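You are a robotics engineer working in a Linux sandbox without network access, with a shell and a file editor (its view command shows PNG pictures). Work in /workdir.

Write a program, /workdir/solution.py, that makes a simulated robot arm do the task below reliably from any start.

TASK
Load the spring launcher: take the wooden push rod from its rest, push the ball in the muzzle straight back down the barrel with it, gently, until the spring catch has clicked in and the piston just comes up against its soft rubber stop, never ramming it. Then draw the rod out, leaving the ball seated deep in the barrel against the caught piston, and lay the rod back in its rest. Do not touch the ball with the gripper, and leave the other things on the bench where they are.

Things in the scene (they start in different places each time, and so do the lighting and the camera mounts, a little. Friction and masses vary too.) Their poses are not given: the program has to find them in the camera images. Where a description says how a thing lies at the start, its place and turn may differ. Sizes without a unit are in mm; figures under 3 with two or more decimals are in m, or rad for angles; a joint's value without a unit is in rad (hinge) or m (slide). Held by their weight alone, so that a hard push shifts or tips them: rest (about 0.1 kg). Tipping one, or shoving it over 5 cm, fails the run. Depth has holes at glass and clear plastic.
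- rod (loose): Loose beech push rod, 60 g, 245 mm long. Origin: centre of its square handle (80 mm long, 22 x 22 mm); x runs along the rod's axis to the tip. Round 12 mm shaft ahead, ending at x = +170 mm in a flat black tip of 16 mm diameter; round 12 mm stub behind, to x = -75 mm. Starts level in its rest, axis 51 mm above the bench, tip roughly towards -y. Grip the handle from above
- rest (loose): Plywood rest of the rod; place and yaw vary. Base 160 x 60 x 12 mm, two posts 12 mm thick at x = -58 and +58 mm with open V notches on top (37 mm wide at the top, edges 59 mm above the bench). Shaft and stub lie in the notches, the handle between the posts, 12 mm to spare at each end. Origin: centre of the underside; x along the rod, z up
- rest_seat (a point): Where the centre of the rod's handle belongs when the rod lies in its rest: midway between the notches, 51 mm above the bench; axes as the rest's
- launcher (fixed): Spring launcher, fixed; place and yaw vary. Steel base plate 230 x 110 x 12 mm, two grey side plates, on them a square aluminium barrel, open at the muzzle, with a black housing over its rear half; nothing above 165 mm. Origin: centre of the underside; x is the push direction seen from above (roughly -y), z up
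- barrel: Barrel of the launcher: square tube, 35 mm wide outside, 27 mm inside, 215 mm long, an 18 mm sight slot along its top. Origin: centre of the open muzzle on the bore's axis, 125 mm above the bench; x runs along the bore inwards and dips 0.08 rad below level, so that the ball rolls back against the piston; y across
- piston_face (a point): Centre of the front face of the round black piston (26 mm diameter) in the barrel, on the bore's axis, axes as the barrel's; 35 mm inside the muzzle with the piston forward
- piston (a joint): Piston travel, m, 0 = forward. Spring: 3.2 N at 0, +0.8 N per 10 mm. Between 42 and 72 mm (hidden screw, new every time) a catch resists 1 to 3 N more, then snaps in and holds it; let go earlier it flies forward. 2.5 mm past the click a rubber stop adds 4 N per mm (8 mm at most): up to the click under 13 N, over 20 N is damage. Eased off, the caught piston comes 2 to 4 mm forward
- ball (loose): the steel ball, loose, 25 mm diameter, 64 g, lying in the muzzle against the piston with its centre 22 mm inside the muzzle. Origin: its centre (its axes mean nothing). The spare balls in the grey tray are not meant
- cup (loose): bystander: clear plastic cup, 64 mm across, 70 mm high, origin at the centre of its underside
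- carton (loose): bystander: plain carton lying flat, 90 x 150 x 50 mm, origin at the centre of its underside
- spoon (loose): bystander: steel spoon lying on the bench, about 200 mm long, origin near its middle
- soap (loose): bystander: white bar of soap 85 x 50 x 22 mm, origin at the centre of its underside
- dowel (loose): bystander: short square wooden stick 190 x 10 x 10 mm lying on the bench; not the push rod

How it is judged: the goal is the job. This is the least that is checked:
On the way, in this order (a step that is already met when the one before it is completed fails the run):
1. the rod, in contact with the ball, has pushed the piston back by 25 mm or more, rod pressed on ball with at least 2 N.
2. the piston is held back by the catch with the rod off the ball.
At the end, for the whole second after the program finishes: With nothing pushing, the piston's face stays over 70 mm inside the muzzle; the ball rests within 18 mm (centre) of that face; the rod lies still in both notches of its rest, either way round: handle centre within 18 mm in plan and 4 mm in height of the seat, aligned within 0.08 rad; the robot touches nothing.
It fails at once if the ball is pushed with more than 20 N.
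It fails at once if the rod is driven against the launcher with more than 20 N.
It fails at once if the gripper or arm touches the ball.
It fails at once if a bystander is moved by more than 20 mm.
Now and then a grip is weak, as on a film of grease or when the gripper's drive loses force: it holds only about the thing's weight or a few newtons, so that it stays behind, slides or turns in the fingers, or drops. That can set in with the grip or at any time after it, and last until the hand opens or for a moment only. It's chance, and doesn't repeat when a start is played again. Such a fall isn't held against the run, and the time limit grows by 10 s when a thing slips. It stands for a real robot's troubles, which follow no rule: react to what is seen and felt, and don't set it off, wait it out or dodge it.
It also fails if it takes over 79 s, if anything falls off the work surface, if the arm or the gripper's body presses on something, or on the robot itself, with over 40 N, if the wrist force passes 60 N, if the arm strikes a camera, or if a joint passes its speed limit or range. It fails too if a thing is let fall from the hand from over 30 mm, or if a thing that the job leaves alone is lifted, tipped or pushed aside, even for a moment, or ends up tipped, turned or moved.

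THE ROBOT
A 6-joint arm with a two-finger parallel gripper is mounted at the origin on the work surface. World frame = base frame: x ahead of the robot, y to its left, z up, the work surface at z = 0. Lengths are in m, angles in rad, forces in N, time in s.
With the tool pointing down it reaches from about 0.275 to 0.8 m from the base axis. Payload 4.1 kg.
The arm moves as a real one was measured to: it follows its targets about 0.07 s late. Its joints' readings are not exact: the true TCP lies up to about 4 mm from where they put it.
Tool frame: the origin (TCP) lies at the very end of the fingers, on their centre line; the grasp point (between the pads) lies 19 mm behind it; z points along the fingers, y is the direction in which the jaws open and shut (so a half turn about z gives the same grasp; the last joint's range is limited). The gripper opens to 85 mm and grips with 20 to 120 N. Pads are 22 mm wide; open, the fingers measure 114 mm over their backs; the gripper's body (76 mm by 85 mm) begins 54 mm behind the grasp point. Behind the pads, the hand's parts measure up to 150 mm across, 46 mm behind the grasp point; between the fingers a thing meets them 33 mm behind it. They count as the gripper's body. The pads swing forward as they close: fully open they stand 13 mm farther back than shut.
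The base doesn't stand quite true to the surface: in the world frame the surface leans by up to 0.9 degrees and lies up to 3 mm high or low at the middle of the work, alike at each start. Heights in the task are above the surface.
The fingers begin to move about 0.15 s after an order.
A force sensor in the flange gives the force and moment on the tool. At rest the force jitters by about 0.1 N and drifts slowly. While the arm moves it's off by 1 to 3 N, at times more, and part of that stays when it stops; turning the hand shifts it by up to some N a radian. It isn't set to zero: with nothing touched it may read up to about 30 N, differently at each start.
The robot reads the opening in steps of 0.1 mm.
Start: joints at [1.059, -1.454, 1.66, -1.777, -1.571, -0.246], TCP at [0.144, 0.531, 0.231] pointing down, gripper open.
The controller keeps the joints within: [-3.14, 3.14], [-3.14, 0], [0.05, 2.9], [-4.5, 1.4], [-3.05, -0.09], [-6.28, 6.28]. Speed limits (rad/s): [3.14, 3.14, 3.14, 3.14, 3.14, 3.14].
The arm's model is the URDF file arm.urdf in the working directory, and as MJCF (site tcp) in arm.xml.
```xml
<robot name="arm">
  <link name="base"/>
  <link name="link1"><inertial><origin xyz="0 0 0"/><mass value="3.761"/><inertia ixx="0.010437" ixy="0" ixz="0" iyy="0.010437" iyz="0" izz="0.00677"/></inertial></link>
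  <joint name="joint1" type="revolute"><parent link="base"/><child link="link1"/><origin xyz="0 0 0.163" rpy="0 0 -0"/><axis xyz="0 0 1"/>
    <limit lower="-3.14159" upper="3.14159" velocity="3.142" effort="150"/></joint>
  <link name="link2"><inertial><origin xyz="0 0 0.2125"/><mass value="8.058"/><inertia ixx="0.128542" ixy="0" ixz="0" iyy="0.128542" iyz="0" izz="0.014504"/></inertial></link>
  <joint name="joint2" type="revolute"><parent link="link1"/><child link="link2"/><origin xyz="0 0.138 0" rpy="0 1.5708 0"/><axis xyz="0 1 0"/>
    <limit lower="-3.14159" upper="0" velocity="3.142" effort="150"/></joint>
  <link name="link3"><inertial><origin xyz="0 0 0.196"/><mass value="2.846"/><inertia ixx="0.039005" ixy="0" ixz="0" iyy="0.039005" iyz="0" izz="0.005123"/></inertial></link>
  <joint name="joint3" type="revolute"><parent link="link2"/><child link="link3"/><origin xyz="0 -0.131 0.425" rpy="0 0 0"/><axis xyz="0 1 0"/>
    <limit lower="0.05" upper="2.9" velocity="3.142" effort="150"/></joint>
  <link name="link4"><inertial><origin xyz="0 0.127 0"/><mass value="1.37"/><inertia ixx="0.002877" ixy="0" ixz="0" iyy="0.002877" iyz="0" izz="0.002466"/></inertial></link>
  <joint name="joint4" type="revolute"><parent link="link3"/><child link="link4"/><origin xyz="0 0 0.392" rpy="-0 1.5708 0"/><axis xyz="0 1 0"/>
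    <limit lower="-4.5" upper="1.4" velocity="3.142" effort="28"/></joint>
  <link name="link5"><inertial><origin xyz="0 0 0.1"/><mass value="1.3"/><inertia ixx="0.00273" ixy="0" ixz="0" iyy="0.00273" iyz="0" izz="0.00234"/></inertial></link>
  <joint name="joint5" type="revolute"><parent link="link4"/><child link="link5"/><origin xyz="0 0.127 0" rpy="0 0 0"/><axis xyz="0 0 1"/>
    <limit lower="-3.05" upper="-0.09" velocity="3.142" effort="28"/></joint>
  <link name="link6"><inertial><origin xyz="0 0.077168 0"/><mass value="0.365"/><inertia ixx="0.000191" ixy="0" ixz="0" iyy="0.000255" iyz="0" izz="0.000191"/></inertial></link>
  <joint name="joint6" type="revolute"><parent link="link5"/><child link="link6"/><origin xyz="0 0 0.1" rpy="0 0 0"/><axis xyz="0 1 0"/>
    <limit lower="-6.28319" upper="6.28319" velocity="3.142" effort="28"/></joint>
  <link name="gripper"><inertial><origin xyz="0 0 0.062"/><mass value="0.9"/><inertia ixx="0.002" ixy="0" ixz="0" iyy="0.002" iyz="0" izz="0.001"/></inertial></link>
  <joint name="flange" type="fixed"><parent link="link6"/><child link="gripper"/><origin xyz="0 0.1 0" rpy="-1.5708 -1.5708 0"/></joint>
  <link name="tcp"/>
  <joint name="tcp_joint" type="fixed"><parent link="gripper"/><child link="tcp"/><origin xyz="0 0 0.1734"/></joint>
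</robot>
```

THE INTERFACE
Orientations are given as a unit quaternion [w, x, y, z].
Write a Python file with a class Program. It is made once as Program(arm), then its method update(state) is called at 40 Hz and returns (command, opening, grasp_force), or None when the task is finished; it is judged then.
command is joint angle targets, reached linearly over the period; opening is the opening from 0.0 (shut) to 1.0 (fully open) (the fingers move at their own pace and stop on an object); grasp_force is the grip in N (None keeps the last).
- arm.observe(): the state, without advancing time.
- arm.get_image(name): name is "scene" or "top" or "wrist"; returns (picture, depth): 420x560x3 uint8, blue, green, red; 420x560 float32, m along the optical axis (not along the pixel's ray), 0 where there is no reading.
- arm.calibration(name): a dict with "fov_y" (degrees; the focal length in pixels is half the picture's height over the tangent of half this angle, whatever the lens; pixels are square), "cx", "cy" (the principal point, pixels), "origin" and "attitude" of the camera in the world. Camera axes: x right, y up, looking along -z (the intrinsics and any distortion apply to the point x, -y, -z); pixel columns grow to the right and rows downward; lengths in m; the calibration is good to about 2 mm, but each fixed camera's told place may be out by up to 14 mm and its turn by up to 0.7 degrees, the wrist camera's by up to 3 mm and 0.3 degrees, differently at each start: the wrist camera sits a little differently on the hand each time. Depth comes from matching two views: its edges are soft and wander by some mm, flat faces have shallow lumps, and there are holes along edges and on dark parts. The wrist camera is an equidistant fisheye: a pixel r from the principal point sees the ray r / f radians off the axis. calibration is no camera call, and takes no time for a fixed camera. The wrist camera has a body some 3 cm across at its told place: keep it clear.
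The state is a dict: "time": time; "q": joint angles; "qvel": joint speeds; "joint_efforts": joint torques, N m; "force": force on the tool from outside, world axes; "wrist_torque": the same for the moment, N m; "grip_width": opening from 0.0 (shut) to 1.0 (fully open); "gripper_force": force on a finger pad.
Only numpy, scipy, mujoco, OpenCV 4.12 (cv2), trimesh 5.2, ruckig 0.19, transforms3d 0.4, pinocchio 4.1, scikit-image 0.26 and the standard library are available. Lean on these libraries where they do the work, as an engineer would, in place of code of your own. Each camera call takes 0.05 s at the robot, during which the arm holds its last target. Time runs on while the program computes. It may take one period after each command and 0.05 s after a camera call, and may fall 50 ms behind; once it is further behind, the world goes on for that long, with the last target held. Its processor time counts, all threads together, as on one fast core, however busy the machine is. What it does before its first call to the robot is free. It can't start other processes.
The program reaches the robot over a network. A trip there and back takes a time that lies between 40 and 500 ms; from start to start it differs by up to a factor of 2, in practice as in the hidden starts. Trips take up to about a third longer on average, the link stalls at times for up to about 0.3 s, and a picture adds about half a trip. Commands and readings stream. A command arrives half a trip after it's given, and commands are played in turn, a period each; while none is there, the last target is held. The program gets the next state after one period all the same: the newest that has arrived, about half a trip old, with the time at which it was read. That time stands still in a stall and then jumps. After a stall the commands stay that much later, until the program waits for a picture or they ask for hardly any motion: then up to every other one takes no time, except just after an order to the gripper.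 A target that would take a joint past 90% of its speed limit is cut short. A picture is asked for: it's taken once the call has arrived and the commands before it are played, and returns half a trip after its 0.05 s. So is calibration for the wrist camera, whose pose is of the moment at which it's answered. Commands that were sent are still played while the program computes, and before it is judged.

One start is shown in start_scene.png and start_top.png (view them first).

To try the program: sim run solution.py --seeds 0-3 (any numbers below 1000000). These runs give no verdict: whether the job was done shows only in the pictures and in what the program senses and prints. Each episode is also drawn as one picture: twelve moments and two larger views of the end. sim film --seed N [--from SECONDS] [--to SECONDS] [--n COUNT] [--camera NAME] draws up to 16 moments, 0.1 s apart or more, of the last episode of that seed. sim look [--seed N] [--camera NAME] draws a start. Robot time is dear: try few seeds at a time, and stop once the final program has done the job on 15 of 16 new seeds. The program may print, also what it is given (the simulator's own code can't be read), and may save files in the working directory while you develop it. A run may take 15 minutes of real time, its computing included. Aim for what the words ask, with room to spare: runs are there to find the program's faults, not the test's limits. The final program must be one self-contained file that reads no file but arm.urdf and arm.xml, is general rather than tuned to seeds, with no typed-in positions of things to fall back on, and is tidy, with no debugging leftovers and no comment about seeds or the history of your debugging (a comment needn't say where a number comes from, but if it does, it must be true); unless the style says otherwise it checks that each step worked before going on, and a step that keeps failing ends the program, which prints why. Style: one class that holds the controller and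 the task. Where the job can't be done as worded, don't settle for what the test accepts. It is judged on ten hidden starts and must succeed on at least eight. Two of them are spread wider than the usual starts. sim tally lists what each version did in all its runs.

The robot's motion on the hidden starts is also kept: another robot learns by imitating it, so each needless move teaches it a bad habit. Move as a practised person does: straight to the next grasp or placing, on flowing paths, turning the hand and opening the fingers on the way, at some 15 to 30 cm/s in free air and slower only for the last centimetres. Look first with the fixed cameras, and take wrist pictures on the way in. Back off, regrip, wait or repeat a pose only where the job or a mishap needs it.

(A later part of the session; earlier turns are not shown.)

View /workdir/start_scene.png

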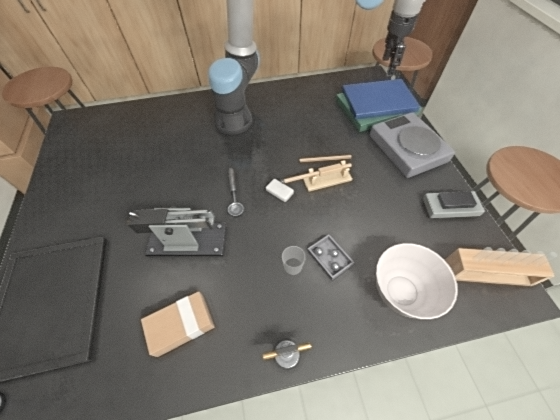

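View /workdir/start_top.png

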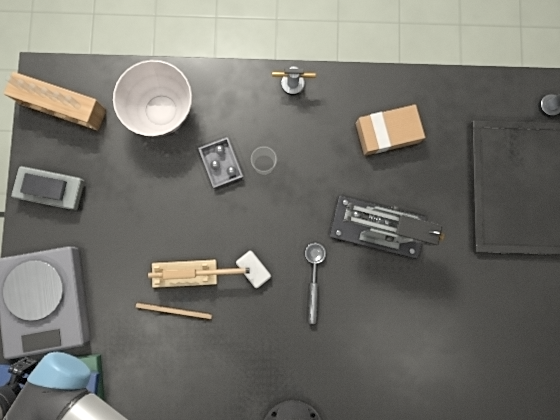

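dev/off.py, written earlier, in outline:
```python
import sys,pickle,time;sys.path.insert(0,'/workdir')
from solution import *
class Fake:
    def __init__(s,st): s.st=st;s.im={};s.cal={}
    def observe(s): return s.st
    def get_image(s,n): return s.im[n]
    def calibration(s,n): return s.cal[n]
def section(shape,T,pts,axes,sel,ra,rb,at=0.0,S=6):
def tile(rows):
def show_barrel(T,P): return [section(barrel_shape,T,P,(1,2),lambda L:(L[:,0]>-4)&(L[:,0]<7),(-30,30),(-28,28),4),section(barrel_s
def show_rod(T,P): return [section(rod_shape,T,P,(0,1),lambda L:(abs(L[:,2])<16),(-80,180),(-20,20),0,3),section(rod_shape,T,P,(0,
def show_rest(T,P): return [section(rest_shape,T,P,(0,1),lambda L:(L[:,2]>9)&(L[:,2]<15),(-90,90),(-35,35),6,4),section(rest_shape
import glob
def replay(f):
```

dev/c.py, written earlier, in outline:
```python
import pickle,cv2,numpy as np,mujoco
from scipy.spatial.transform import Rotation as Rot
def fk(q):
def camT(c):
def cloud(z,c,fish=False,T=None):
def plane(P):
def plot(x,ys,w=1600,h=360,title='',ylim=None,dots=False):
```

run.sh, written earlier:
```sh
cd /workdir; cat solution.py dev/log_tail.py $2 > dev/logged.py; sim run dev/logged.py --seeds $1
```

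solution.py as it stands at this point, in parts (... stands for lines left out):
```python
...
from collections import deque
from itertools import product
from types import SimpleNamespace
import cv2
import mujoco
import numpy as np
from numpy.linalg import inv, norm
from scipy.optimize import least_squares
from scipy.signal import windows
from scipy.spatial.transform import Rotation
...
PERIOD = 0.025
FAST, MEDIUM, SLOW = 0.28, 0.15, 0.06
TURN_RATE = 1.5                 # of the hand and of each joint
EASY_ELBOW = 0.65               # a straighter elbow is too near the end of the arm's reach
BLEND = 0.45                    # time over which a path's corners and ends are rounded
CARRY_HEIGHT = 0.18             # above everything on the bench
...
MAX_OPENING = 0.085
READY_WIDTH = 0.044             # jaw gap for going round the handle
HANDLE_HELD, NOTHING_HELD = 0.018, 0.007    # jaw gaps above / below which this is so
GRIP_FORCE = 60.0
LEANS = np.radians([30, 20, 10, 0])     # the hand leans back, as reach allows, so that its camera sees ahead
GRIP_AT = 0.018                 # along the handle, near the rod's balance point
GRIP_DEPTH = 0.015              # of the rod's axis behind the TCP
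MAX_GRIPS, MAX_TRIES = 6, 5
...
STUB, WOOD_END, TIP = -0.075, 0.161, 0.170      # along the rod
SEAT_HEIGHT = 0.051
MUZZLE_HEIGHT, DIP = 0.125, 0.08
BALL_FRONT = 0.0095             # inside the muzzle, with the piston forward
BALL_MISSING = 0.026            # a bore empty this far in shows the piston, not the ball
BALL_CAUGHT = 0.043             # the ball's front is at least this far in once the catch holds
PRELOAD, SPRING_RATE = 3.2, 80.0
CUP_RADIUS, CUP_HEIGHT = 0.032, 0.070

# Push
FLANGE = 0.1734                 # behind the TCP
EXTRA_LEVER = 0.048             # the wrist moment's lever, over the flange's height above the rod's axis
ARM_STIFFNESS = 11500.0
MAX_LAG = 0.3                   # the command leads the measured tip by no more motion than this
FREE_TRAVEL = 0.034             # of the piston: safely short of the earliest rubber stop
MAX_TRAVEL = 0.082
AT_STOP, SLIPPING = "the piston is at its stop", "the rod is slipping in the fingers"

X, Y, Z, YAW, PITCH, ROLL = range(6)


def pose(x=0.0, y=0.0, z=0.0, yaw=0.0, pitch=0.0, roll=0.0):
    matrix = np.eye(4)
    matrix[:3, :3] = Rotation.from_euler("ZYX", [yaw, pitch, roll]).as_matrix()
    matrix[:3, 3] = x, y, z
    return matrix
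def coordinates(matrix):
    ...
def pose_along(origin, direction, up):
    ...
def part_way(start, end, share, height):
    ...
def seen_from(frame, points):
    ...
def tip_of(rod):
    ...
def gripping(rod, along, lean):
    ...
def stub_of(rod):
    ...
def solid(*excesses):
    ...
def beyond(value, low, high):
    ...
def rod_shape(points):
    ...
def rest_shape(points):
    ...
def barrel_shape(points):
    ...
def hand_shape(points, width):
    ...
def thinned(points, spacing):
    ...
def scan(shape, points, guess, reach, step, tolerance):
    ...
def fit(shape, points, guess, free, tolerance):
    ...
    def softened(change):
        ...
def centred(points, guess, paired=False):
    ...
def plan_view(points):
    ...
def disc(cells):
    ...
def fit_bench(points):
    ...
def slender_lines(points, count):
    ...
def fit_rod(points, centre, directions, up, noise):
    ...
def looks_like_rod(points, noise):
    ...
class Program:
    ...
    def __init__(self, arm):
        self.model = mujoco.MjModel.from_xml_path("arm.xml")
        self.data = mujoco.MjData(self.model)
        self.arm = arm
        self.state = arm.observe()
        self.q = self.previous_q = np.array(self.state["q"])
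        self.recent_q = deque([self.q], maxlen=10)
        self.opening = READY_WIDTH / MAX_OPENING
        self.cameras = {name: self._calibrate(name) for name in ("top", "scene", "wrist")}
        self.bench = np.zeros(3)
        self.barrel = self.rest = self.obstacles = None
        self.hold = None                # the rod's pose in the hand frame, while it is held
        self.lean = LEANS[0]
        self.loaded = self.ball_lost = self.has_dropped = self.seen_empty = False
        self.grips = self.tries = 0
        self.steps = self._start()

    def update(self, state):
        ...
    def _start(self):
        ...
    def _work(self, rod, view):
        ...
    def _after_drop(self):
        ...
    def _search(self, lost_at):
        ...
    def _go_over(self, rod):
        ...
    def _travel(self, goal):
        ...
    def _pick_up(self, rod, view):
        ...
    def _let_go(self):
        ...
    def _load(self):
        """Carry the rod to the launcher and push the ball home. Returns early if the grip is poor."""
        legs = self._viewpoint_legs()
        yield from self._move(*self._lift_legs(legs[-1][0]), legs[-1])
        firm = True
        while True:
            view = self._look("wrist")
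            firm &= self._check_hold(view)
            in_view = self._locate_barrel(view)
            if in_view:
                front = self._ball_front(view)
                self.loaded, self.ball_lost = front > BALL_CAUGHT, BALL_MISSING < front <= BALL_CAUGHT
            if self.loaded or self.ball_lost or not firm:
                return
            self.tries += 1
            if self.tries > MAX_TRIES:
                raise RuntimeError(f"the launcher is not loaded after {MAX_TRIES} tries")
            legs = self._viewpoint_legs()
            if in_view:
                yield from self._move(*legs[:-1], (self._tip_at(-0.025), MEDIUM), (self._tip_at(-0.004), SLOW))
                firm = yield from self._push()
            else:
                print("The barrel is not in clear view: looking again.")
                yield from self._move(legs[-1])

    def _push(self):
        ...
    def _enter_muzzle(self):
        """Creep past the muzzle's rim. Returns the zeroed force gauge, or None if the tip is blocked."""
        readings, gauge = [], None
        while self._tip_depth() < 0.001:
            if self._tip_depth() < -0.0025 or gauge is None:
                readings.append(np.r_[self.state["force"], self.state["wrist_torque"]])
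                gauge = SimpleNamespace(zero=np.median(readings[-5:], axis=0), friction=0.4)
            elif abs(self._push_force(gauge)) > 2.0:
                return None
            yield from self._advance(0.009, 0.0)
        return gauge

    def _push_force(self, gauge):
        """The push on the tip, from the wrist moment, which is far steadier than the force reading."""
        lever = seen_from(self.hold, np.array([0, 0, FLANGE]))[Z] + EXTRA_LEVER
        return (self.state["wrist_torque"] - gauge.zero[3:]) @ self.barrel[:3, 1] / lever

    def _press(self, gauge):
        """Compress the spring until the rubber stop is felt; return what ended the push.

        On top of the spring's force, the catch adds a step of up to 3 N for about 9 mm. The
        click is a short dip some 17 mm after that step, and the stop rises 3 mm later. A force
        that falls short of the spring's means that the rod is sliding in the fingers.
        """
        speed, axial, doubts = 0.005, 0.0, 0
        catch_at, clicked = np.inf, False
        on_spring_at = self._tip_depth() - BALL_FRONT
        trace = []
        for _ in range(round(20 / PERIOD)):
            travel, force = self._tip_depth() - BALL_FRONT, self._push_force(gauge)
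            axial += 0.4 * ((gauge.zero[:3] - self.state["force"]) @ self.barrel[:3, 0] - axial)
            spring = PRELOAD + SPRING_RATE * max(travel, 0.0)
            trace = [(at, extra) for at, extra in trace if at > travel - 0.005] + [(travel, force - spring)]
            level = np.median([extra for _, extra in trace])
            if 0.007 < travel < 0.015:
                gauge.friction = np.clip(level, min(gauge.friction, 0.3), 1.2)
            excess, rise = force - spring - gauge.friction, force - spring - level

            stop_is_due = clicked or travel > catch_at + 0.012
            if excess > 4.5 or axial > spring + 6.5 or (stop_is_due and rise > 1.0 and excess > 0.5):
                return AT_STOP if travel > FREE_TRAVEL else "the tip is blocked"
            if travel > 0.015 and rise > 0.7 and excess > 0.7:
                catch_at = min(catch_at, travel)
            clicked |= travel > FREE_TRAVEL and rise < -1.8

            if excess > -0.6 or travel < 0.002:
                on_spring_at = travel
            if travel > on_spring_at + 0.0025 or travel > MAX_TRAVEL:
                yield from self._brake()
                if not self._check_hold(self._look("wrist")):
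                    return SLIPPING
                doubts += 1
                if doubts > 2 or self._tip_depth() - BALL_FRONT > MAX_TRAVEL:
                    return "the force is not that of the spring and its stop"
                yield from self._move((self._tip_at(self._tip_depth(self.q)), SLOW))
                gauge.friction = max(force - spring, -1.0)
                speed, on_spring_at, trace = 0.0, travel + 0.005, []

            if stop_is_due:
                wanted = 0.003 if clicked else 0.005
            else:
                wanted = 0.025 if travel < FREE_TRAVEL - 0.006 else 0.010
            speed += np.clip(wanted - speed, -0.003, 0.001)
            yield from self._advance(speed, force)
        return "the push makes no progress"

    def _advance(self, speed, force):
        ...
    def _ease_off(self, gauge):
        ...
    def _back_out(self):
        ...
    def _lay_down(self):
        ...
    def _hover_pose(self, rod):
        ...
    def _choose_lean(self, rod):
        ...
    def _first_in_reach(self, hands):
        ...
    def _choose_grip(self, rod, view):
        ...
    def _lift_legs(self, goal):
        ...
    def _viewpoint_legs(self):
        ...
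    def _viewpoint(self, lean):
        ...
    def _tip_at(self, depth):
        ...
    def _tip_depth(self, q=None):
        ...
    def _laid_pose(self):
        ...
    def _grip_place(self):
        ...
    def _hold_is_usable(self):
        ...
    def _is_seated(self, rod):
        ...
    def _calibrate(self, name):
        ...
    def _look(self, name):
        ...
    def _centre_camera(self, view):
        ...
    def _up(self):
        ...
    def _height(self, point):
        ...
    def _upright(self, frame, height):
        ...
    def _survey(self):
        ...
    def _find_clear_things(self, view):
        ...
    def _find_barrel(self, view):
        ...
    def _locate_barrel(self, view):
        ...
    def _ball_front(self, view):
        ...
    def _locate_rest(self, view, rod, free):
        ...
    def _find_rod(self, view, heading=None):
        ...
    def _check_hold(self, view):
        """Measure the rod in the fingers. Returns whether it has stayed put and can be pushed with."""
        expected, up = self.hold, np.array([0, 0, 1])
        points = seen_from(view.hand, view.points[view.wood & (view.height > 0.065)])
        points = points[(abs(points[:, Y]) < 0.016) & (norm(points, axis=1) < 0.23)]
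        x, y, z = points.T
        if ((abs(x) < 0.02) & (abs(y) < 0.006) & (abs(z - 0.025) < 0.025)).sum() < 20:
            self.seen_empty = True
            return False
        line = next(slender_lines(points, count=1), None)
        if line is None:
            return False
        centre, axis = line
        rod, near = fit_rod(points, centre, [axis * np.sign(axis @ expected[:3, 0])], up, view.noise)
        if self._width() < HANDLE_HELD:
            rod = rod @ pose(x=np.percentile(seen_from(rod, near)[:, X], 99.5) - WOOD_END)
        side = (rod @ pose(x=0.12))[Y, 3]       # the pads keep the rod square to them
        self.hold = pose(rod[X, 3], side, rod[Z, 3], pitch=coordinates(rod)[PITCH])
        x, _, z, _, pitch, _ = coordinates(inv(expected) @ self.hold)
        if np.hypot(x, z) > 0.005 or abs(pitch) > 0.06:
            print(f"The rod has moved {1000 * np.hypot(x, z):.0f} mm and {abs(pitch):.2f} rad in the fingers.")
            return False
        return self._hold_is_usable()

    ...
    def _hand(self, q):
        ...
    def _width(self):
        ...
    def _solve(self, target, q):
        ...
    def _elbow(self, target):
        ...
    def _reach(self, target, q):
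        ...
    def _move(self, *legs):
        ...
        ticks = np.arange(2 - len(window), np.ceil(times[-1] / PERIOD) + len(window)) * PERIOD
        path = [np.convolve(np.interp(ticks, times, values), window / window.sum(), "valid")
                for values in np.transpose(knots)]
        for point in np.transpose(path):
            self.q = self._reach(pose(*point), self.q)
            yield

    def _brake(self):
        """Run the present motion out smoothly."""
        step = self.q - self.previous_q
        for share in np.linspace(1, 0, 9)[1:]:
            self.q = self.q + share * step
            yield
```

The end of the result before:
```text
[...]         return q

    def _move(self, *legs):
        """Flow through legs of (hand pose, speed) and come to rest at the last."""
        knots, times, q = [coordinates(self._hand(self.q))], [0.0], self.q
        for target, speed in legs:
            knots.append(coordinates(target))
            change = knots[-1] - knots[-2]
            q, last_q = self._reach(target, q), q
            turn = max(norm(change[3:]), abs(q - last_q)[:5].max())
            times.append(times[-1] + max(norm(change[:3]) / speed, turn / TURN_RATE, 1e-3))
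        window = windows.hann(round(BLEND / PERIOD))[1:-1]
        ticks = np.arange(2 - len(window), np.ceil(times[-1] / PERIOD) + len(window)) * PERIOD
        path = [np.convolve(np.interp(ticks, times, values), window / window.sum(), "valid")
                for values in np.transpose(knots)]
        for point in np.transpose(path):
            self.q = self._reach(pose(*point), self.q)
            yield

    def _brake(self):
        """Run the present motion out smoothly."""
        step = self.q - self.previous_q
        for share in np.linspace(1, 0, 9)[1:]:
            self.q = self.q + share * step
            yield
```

```bash
cd /workdir; python3 - <<'E'
exec(open('/workdir/dev/ed.py').read())
between('''        expected, up = self.hold''','''        line = next(''','''        expected, up = self.hold, np.array([0, 0, 1])
        points = seen_from(view.hand, view.points)
        x, y, z = points.T
        between_pads = (abs(x) < 0.02) & (abs(y) < 0.005) & (z > 0) & (z < 0.042)
        if between_pads.sum() < 20:
            self.seen_empty = True
            return False
        points = points[view.wood & (view.height > 0.065) & (abs(y) < 0.016) & (norm(points, axis=1) < 0.23)]
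''')
between("MAX_TRAVEL = 0.082","AT_STOP, SLIPPING",'''MAX_TRAVEL = 0.082
ENTRY_SPEED, FREE_SPEED, FEELING_SPEED, CLICK_SPEED, STOP_SPEED = 0.009, 0.025, 0.010, 0.005, 0.003
CATCH_RISE, CLICK_DIP, STOP_RISE = 0.7, 1.8, 1.0    # sudden changes in the push force
MAX_EXCESS, MAX_SHORTFALL = 4.5, 0.6                # of the push force against the spring's
''')
rep("self._advance(0.009, 0.0)","self._advance(ENTRY_SPEED, 0.0)")
rep("if excess > 4.5 or axial > spring + 6.5 or (stop_is_due and rise > 1.0 and excess > 0.5):","too_hard = excess > MAX_EXCESS or axial > spring + MAX_EXCESS + 2.0\n            if too_hard or (stop_is_due and rise > STOP_RISE and excess > STOP_RISE / 2):")
rep("rise > 0.7 and excess > 0.7:","min(rise, excess) > CATCH_RISE:")
rep("rise < -1.8","rise < -CLICK_DIP")
rep("excess > -0.6","excess > -MAX_SHORTFALL")
rep("0.003 if clicked else 0.005","STOP_SPEED if clicked else CLICK_SPEED")
rep("0.025 if travel < FREE_TRAVEL - 0.006 else 0.010","FREE_SPEED if travel < FREE_TRAVEL - 0.006 else FEELING_SPEED")
rep("speed, axial, doubts = 0.005,","speed, axial, doubts = CLICK_SPEED,")
rep('''a step of up to 3 N for about 9 mm. The
        click is a short dip some 17 mm after that step, and the stop rises 3 mm later. A force
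        that falls short of the spring's means that the rod is sliding in the fingers.''','''a step of up to 3 N for about 10 mm. The
        click is a short dip 17 to 20 mm after that step, and the stop rises 3 mm later. A force
        that falls short of the spring's means that the rod is sliding in the fingers.''')
rep('''BALL_MISSING < front <= BALL_CAUGHT
''','''BALL_MISSING < front <= BALL_CAUGHT
                if self.loaded:
                    print(f"The catch holds: the bore is clear for {1000 * front:.0f} mm.")
''')
rep("        self.bench = np.zeros(3)\n","        self.bench = np.zeros(3)        # its plane, as fit_bench() gives it\n")
rep("    def _brake(self):","    def _brake(self):")
save()
E
cat > dev/t9.py <<'E'
from off import *
for f in sorted(glob.glob('data/r*')):
    d,p,view=replay(f);o=[]
    for i in range(2,len(d['pics'])):
        if d['pics'][i][3]['hold'] is not None and d['pics'][i][0]=='wrist':
            v=view(i);x,y,z=seen_from(v.hand,v.points).T;o.append(int(((abs(x) < 0.02) & (abs(y) < 0.005) & (z > 0) & (z < 0.042)).sum()))
    print(f,o)
E
python3 dev/t9.py; sed -n 1,62p solution.py; sed -n '/def _ease_off/,/def _grip_place/p' solution.py; sh dev/run.sh 17
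```

```text
data/r012_203.pkl [2823, 2862, 2855]
data/r012_59.pkl [2984, 3039, 2997]
data/r012_704.pkl [2940, 2996, 2920]
data/r015_1784.pkl [2709, 2656, 2622]
data/r015_312.pkl [2628, 2579, 2646]
data/r015_417.pkl [2836, 2883, 2815]
data/r015_742.pkl [3029, 2957, 3034]
data/r019_43.pkl [2786, 2847, 2874]
data/r019_759.pkl [2910]
data/r021_759.pkl []
data/r022_519.pkl [2894, 2918, 2852]
data/r023_759.pkl [2629, 2705, 2649]
data/r024_519.pkl [2826, 0, 0, 0, 2616, 2591, 2635]
data/r025_1158.pkl [0, 3008, 3007, 2992]
data/r025_661.pkl [2916, 2922, 2946, 2946, 2928, 2862, 2877]
data/r027_307.pkl [2756, 2732, 0]
data/r027_417.pkl [2990, 0, 2804, 2760, 2754, 2794, 2743, 2764, 2756, 2706, 2708]
data/r027_960.pkl [3017, 2786, 2752, 2698, 2671, 2688, 2691, 2695, 2673, 2715, 2708, 2723]
data/r030_307.pkl [2672, 2611, 0, 2057]
data/r030_519.pkl [2706, 2038, 2027]
data/r030_868.pkl [2372, 2392, 2388]
"""Load the spring launcher with the push rod, then lay the rod back in its rest.

Poses are 4x4 matrices, in the world frame unless said otherwise. The hand frame is the
tool frame turned over: origin at the TCP, x towards the wrist camera, z back along the
fingers. Lengths are in m, angles in rad, forces in N, times in s.
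"""
from collections import deque
from itertools import product
from types import SimpleNamespace

import cv2
import mujoco
import numpy as np
from numpy.linalg import inv, norm
from scipy.optimize import least_squares
from scipy.signal import windows
from scipy.spatial.transform import Rotation

# Motion
PERIOD = 0.025
FAST, MEDIUM, SLOW = 0.28, 0.15, 0.06
TURN_RATE = 1.5                 # of the hand and of each joint
EASY_ELBOW = 0.65               # a straighter elbow is too near the end of the arm's reach
BLEND = 0.45                    # time over which a path's corners and ends are rounded
CARRY_HEIGHT = 0.18             # above everything on the bench

# Grip
MAX_OPENING = 0.085
READY_WIDTH = 0.044             # jaw gap for going round the handle
HANDLE_HELD, NOTHING_HELD = 0.018, 0.007    # jaw gaps above / below which this is so
GRIP_FORCE = 60.0
LEANS = np.radians([30, 20, 10, 0])     # the hand leans back, as reach allows, so that its camera sees ahead
GRIP_AT = 0.018                 # along the handle, near the rod's balance point
GRIP_DEPTH = 0.015              # of the rod's axis behind the TCP
MAX_GRIPS, MAX_TRIES = 6, 5

# Things
STUB, WOOD_END, TIP = -0.075, 0.161, 0.170      # along the rod
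SEAT_HEIGHT = 0.051
MUZZLE_HEIGHT, DIP = 0.125, 0.08
BALL_FRONT = 0.0095             # inside the muzzle, with the piston forward
BALL_MISSING = 0.026            # a bore empty this far in shows the piston, not the ball
BALL_CAUGHT = 0.043             # the ball's front is at least this far in once the catch holds
PRELOAD, SPRING_RATE = 3.2, 80.0
CUP_RADIUS, CUP_HEIGHT = 0.032, 0.070

# Push
FLANGE = 0.1734                 # behind the TCP
EXTRA_LEVER = 0.048             # the wrist moment's lever, over the flange's height above the rod's axis
ARM_STIFFNESS = 11500.0
MAX_LAG = 0.3                   # the command leads the measured tip by no more motion than this
FREE_TRAVEL = 0.034             # of the piston: safely short of the earliest rubber stop
MAX_TRAVEL = 0.082
ENTRY_SPEED, FREE_SPEED, FEELING_SPEED, CLICK_SPEED, STOP_SPEED = 0.009, 0.025, 0.010, 0.005, 0.003
CATCH_RISE, CLICK_DIP, STOP_RISE = 0.7, 1.8, 1.0    # sudden changes in the push force
MAX_EXCESS, MAX_SHORTFALL = 4.5, 0.6                # of the push force against the spring's
AT_STOP, SLIPPING = "the piston is at its stop", "the rod is slipping in the fingers"

X, Y, Z, YAW, PITCH, ROLL = range(6)


def pose(x=0.0, y=0.0, z=0.0, yaw=0.0, pitch=0.0, roll=0.0):
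    def _ease_off(self, gauge):
        """Draw the rod out, slowly at first. Stops and returns False if the spring follows it."""
        stop = self._tip_depth()
        checked = False
        for _ in self._move((self._tip_at(stop - 0.011), 0.02), (self._tip_at(-0.035), MEDIUM),
                            *self._viewpoint_legs()):
            yield
            if not checked and self._tip_depth() < stop - 0.006:
                checked = True
                if self._push_force(gauge) > PRELOAD:
                    yield from self._brake()
                    return False
                self.loaded = True
        return True

    def _back_out(self):
        """Let the spring out gently, so that the ball stays in the barrel, and draw the rod clear."""
        hand, depth = self._hand(self.q), self._tip_depth(self.q)
        near, clear = (pose(*self.barrel[:3, 0] * (target - depth)) @ hand
                       for target in (min(depth, 0.005), -0.035))
        yield from self._move((near, SLOW), (clear, MEDIUM), *self._viewpoint_legs())

    def _lay_down(self):
        """Carry the rod to its rest and lower it into the notches. Returns its pose there."""
        offset = pose(-0.06, 0.025, 0.09) if self.has_dropped else pose(z=0.06)
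        above = self.rest @ offset @ inv(self.rest) @ self._laid_pose() @ inv(self.hold)
        legs = self._lift_legs(above)
        hand = legs[-1][0] if legs else self._hand(self.q)
        rod = hand @ self.hold
        lowest = min(tip_of(rod)[Z], stub_of(rod)[Z])
        if lowest < 0.12:       # a rod that has turned in the fingers must not sweep the bench
            hand = pose(z=0.12 - lowest) @ hand
            legs.append((hand, FAST))
        yield from self._move(*legs, (part_way(hand, above, 0.75, hand[Z, 3] - 0.015), FAST), (above, FAST))
        view = self._look("wrist")
        self._check_hold(view)
        if not self.seen_empty:
            self._locate_rest(view, view.hand @ self.hold, [X, Y, YAW] if self.has_dropped else [X, Y])
        self.has_dropped = False
        rod = self._laid_pose()
        hand = rod @ inv(self.hold)
        yield from self._move((pose(z=0.025) @ hand, MEDIUM), (pose(z=0.0008) @ hand, SLOW))
        return rod

    # ---- Where the hand goes

    def _hover_pose(self, rod):
        """The hand pose, clear of tall things, from which the wrist camera sees the whole rod."""
        lowest = max(self._height(rod[:3, 3]) + 0.085, 0.12)
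        for height in lowest + np.arange(4) * 0.03:
            above = self._upright(rod, height)
            hand = self._first_in_reach(gripping(above, -0.007, lean) for lean in LEANS[LEANS <= self.lean])
            if hand_shape(seen_from(hand, self.obstacles), READY_WIDTH).min() > 0.02:
                break
        return hand

    def _choose_lean(self, rod):
        """The greatest lean with which the arm reaches easily both over the rest and to the muzzle."""
        over_rest, at_muzzle = pose(z=0.1) @ rod, self.barrel @ pose(x=-0.035 - TIP)
        for lean in LEANS:
            hands = gripping(over_rest, 0.0, lean), gripping(at_muzzle, GRIP_AT, lean), self._viewpoint(lean)
            if all(self._elbow(hand) > EASY_ELBOW for hand in hands):
                break
        return lean

    def _first_in_reach(self, hands):
        """The first of some hand poses that the arm reaches easily, or else the last."""
        for hand in hands:
            if self._elbow(hand) > EASY_ELBOW - 0.1:
                break
        return hand

    def _choose_grip(self, rod, view):
        """The first hand pose and jaw gap, in order of preference, that meets nothing but the rod."""
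        points = thinned(view.points[view.height > 0.005], 0.003)
        points = points[(rod_shape(seen_from(rod, points)) > 0.005)
                        & (hand_shape(seen_from(view.hand, points), MAX_OPENING) > 0.015)]
        points = np.vstack([points, self.obstacles])
        points = points[norm(points[:, :2] - rod[:2, 3], axis=1) < 0.2]
        options = []
        for lean, along, width in product(LEANS[LEANS <= self.lean], (GRIP_AT, 0.005, 0.028, -0.01, -0.025),
                                          (READY_WIDTH, 0.032)):
            grip = gripping(rod, along, np.clip(lean + coordinates(rod)[PITCH], -LEANS[0], LEANS[0]))
            if lean > 0 and self._elbow(part_way(grip, grip, 0, CARRY_HEIGHT)) < EASY_ELBOW / 2:
                continue
            lowest = self._height(grip[:3, 3]) - 0.011 * abs(grip[Z, 0])
            grip = grip @ pose(z=max(0.004 - lowest, 0.0) / grip[Z, 2])
            on_the_way = np.vstack([seen_from(pose(z=rise) @ grip, points) for rise in (0.0, 0.03, 0.06, 0.1)])
            room = np.sort(np.r_[hand_shape(on_the_way, width), np.ones(5)])[4]     # allow for stray points
            if room > 0.002:
                return grip, width
            options.append((room, grip, width))
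        room, grip, width = max(options, key=lambda option: option[0])
        if room < -0.005 and not self._is_seated(rod):
            raise RuntimeError("the rod lies where the hand cannot get round it")
        return grip, width

    def _lift_legs(self, goal):
        """Legs that take a rod just gripped up to carrying height, towards `goal`."""
        hand = self._hand(self.q)
        if hand[Z, 3] > CARRY_HEIGHT - 0.025:
            return []
        rod = hand @ self.hold
        if self._is_seated(rod):
            return [(pose(z=0.012) @ hand, 0.1), (pose(z=0.05) @ hand, FAST),
                    (part_way(hand, goal, 0.25, CARRY_HEIGHT - 0.015), FAST)]
        legs = [(pose(z=0.005) @ hand, SLOW)]
        x, y, _ = seen_from(self.barrel, np.linspace(stub_of(rod), tip_of(rod), 25)).T
        under_barrel = x[(abs(y) < 0.035) & (x > -0.02) & (x < 0.23)]
        if under_barrel.size:
            outwards = -self._upright(self.barrel, 0.0)[:3, 0]
            legs.append((pose(*outwards * (under_barrel.max() + 0.035)) @ pose(z=0.015) @ hand, SLOW))
        return legs + [(part_way(legs[-1][0], goal, 0, CARRY_HEIGHT + 0.01), FAST)]

    def _viewpoint_legs(self):
        """From just outside the muzzle, the way to where the camera sees the barrel past the rod."""
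        held = min(coordinates(self.hold)[PITCH], LEANS[0])
        leans = [lean for lean in LEANS if lean > held - 0.1]
        viewpoint = self._first_in_reach(self._viewpoint(lean) for lean in leans)
        overlap = seen_from(self.barrel, tip_of(viewpoint @ self.hold))[X] + 0.025
        if overlap < 0.015:
            return [(viewpoint, FAST)]
        return [(pose(*-overlap * self.barrel[:3, 0] * [1, 1, 0]) @ viewpoint, FAST), (viewpoint, FAST)]

    def _viewpoint(self, lean):
        """The hand pose, above and beside the bore, whose picture ends 90 mm along the barrel."""
        hand = pose(y=0.037, z=0.05, pitch=-lean - 0.15)
        camera = hand @ self.cameras["wrist"].pose
        ray = camera[:3, :3] @ self.cameras["wrist"].rays[0, 280]
        reach = camera[X, 3] + ray[X] / ray[Z] * (0.011 - camera[Z, 3])
        return self.barrel @ pose(pitch=-DIP) @ pose(x=0.09 - reach) @ hand

    def _tip_at(self, depth):
        """The hand pose that puts the rod on the bore's axis with its tip at `depth`."""
        return self.barrel @ pose(x=depth - TIP) @ inv(self.hold)

    def _tip_depth(self, q=None):
        hand = self._hand(self.state["q"] if q is None else q)
        return seen_from(self.barrel, tip_of(hand @ self.hold))[X]

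    def _laid_pose(self):
        """Where to lay the rod: in its seat, or farther back if the fingers would meet the front post."""
        back = max(self._grip_place() - 0.030, 0.0)
        if back < 0.010:
            return self.rest @ pose(x=-back, z=SEAT_HEIGHT)
        handle_on_rear_post = self.rest @ pose(x=0.064, z=SEAT_HEIGHT, pitch=0.11)
        return handle_on_rear_post @ pose(x=-0.064 - np.clip(back, 0.022, 0.065))

    def _grip_place(self):
seed 17: ran (21.52 s, 0.37 s of it while the program computed)
  peaks (forces smoothed over 0.04 s; joint_speed as a share of its limit): {'wrist_N': 10.36, 'joint_speed': 0.43}
  printed:
    /workdir/data/r033_1915.pkl
    The catch holds: the bore is clear for 70 mm.
    Done: the launcher is loaded and the rod lies in its rest.
seed 17 drawn, picture: /workdir/pics/film_34_17.png
1 run
```

```bash
cd /workdir; cat > dev/sp.py <<'E'
from c import plot,fk
from off import *
d=pickle.load(open(sorted(glob.glob('data/r%s*'%sys.argv[1]))[-1],'rb'));L=d['log']
t=np.array([l[0]['time'] for l in L]);P=np.array([fk(l[0]['q'])[:3,3] for l in L]);k=np.r_[True,np.diff(t)>0];t=t[k];P=P[k]
v=norm(np.diff(P,axis=0),axis=1)/np.diff(t)
cv2.imwrite('pics/a.png',np.vstack([plot(t[1:],v,title='TCP speed'),plot(t,P[:,2],title='z'),plot(P[:,1],P[:,2],title='z vs y')]))
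E
python3 dev/sp.py 033
```

View /workdir/pics/a.png

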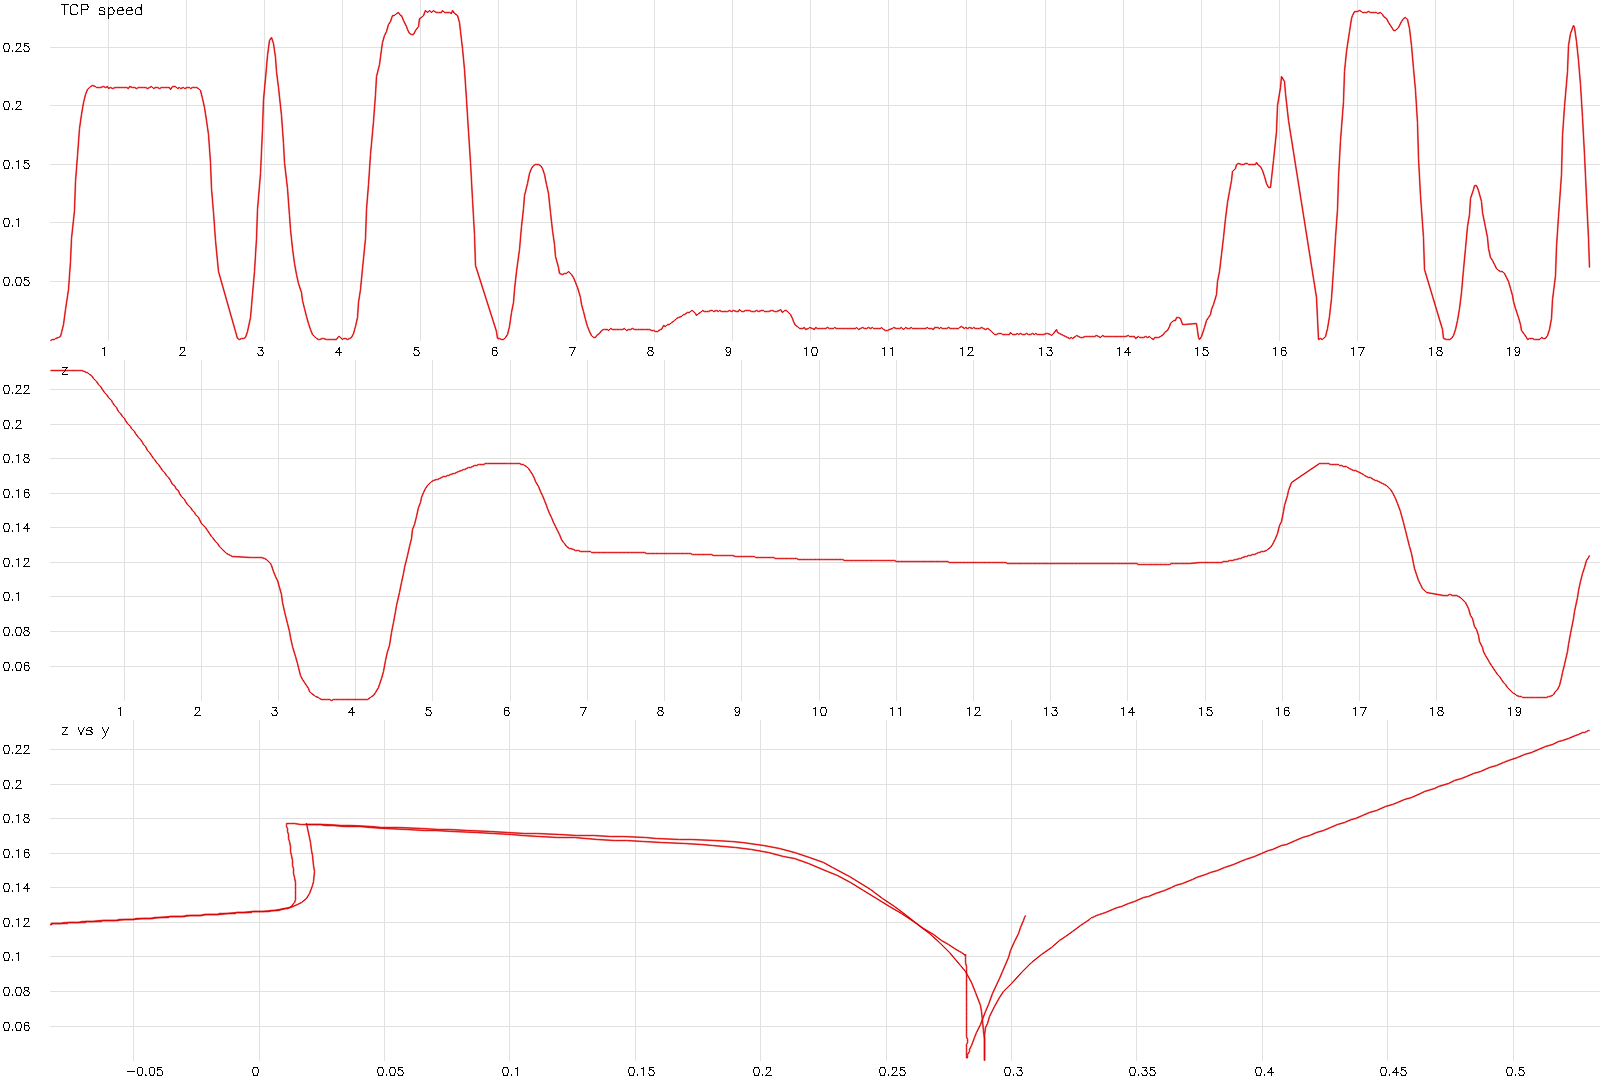

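```bash
cd /workdir; sim run solution.py --seeds 100-107; sim tally | tail -3
```

```text
seed 100: ran (21.91 s, 0.1 s of it while the program computed)
  peaks (forces smoothed over 0.04 s; joint_speed as a share of its limit): {'wrist_N': 11.1, 'joint_speed': 0.41}
  printed:
    The catch holds: the bore is clear for 80 mm.
    Done: the launcher is loaded and the rod lies in its rest.
seed 101: ran (21.42 s, 0.33 s of it while the program computed)
  peaks (forces smoothed over 0.04 s; joint_speed as a share of its limit): {'wrist_N': 9.36, 'joint_speed': 0.45}
  printed:
    The catch holds: the bore is clear for 63 mm.
    Done: the launcher is loaded and the rod lies in its rest.
seed 102: ran (22.29 s, 0.25 s of it while the program computed)
  peaks (forces smoothed over 0.04 s; joint_speed as a share of its limit): {'wrist_N': 11.34, 'joint_speed': 0.45}
  printed:
    The catch holds: the bore is clear for 80 mm.
    Done: the launcher is loaded and the rod lies in its rest.
seed 103: ran (22.48 s, 0.28 s of it while the program computed)
  peaks (forces smoothed over 0.04 s; joint_speed as a share of its limit): {'wrist_N': 11.8, 'joint_speed': 0.43}
  printed:
    The catch holds: the bore is clear for 82 mm.
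    Done: the launcher is loaded and the rod lies in its rest.
seed 104: ran (23.89 s, 0.39 s of it while the program computed)
  peaks (forces smoothed over 0.04 s; joint_speed as a share of its limit): {'wrist_N': 9.58, 'joint_speed': 0.45}
  printed:
    The catch holds: the bore is clear for 64 mm.
    Done: the launcher is loaded and the rod lies in its rest.
seed 105: ran (21.57 s, 0.35 s of it while the program computed)
  peaks (forces smoothed over 0.04 s; joint_speed as a share of its limit): {'wrist_N': 10.05, 'joint_speed': 0.44}
  printed:
    The catch holds: the bore is clear for 67 mm.
    Done: the launcher is loaded and the rod lies in its rest.
seed 106: ran (20.45 s, 0.29 s of it while the program computed)
  peaks (forces smoothed over 0.04 s; joint_speed as a share of its limit): {'wrist_N': 9.47, 'joint_speed': 0.43}
  printed:
    The catch holds: the bore is clear for 57 mm.
    Done: the launcher is loaded and the rod lies in its rest.
seed 107: ran (20.82 s, 0.38 s of it while the program computed)
  peaks (forces smoothed over 0.04 s; joint_speed as a share of its limit): {'wrist_N': 11.15, 'joint_speed': 0.4}
  printed:
    The catch holds: the bore is clear for 82 mm.
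    Done: the launcher is loaded and the rod lies in its rest.
seed 100 drawn, picture: /workdir/pics/film_42_100.png
seed 101 drawn, picture: /workdir/pics/film_42_101.png
seed 102 drawn, picture: /workdir/pics/film_42_102.png
seed 103 drawn, picture: /workdir/pics/film_42_103.png
seed 104 drawn, picture: /workdir/pics/film_42_104.png
seed 105 drawn, picture: /workdir/pics/film_42_105.png
seed 106 drawn, picture: /workdir/pics/film_42_106.png
seed 107 drawn, picture: /workdir/pics/film_42_107.png
8 run
version 18, dev/inj_15.py: 1 runs, on seeds 15; peak wrist force 9 N, highest fall 53 mm, largest shift of a thing to be left alone 99 mm
version 19, dev/logged.py: 1 runs, on seeds 17; peak wrist force 10 N, highest fall 0 mm, largest shift of a thing to be left alone 0 mm
version 20, solution.py as it stands: 8 runs, on seeds 100-107; peak wrist force 12 N, highest fall 0 mm, largest shift of a thing to be left alone 0 mm
```

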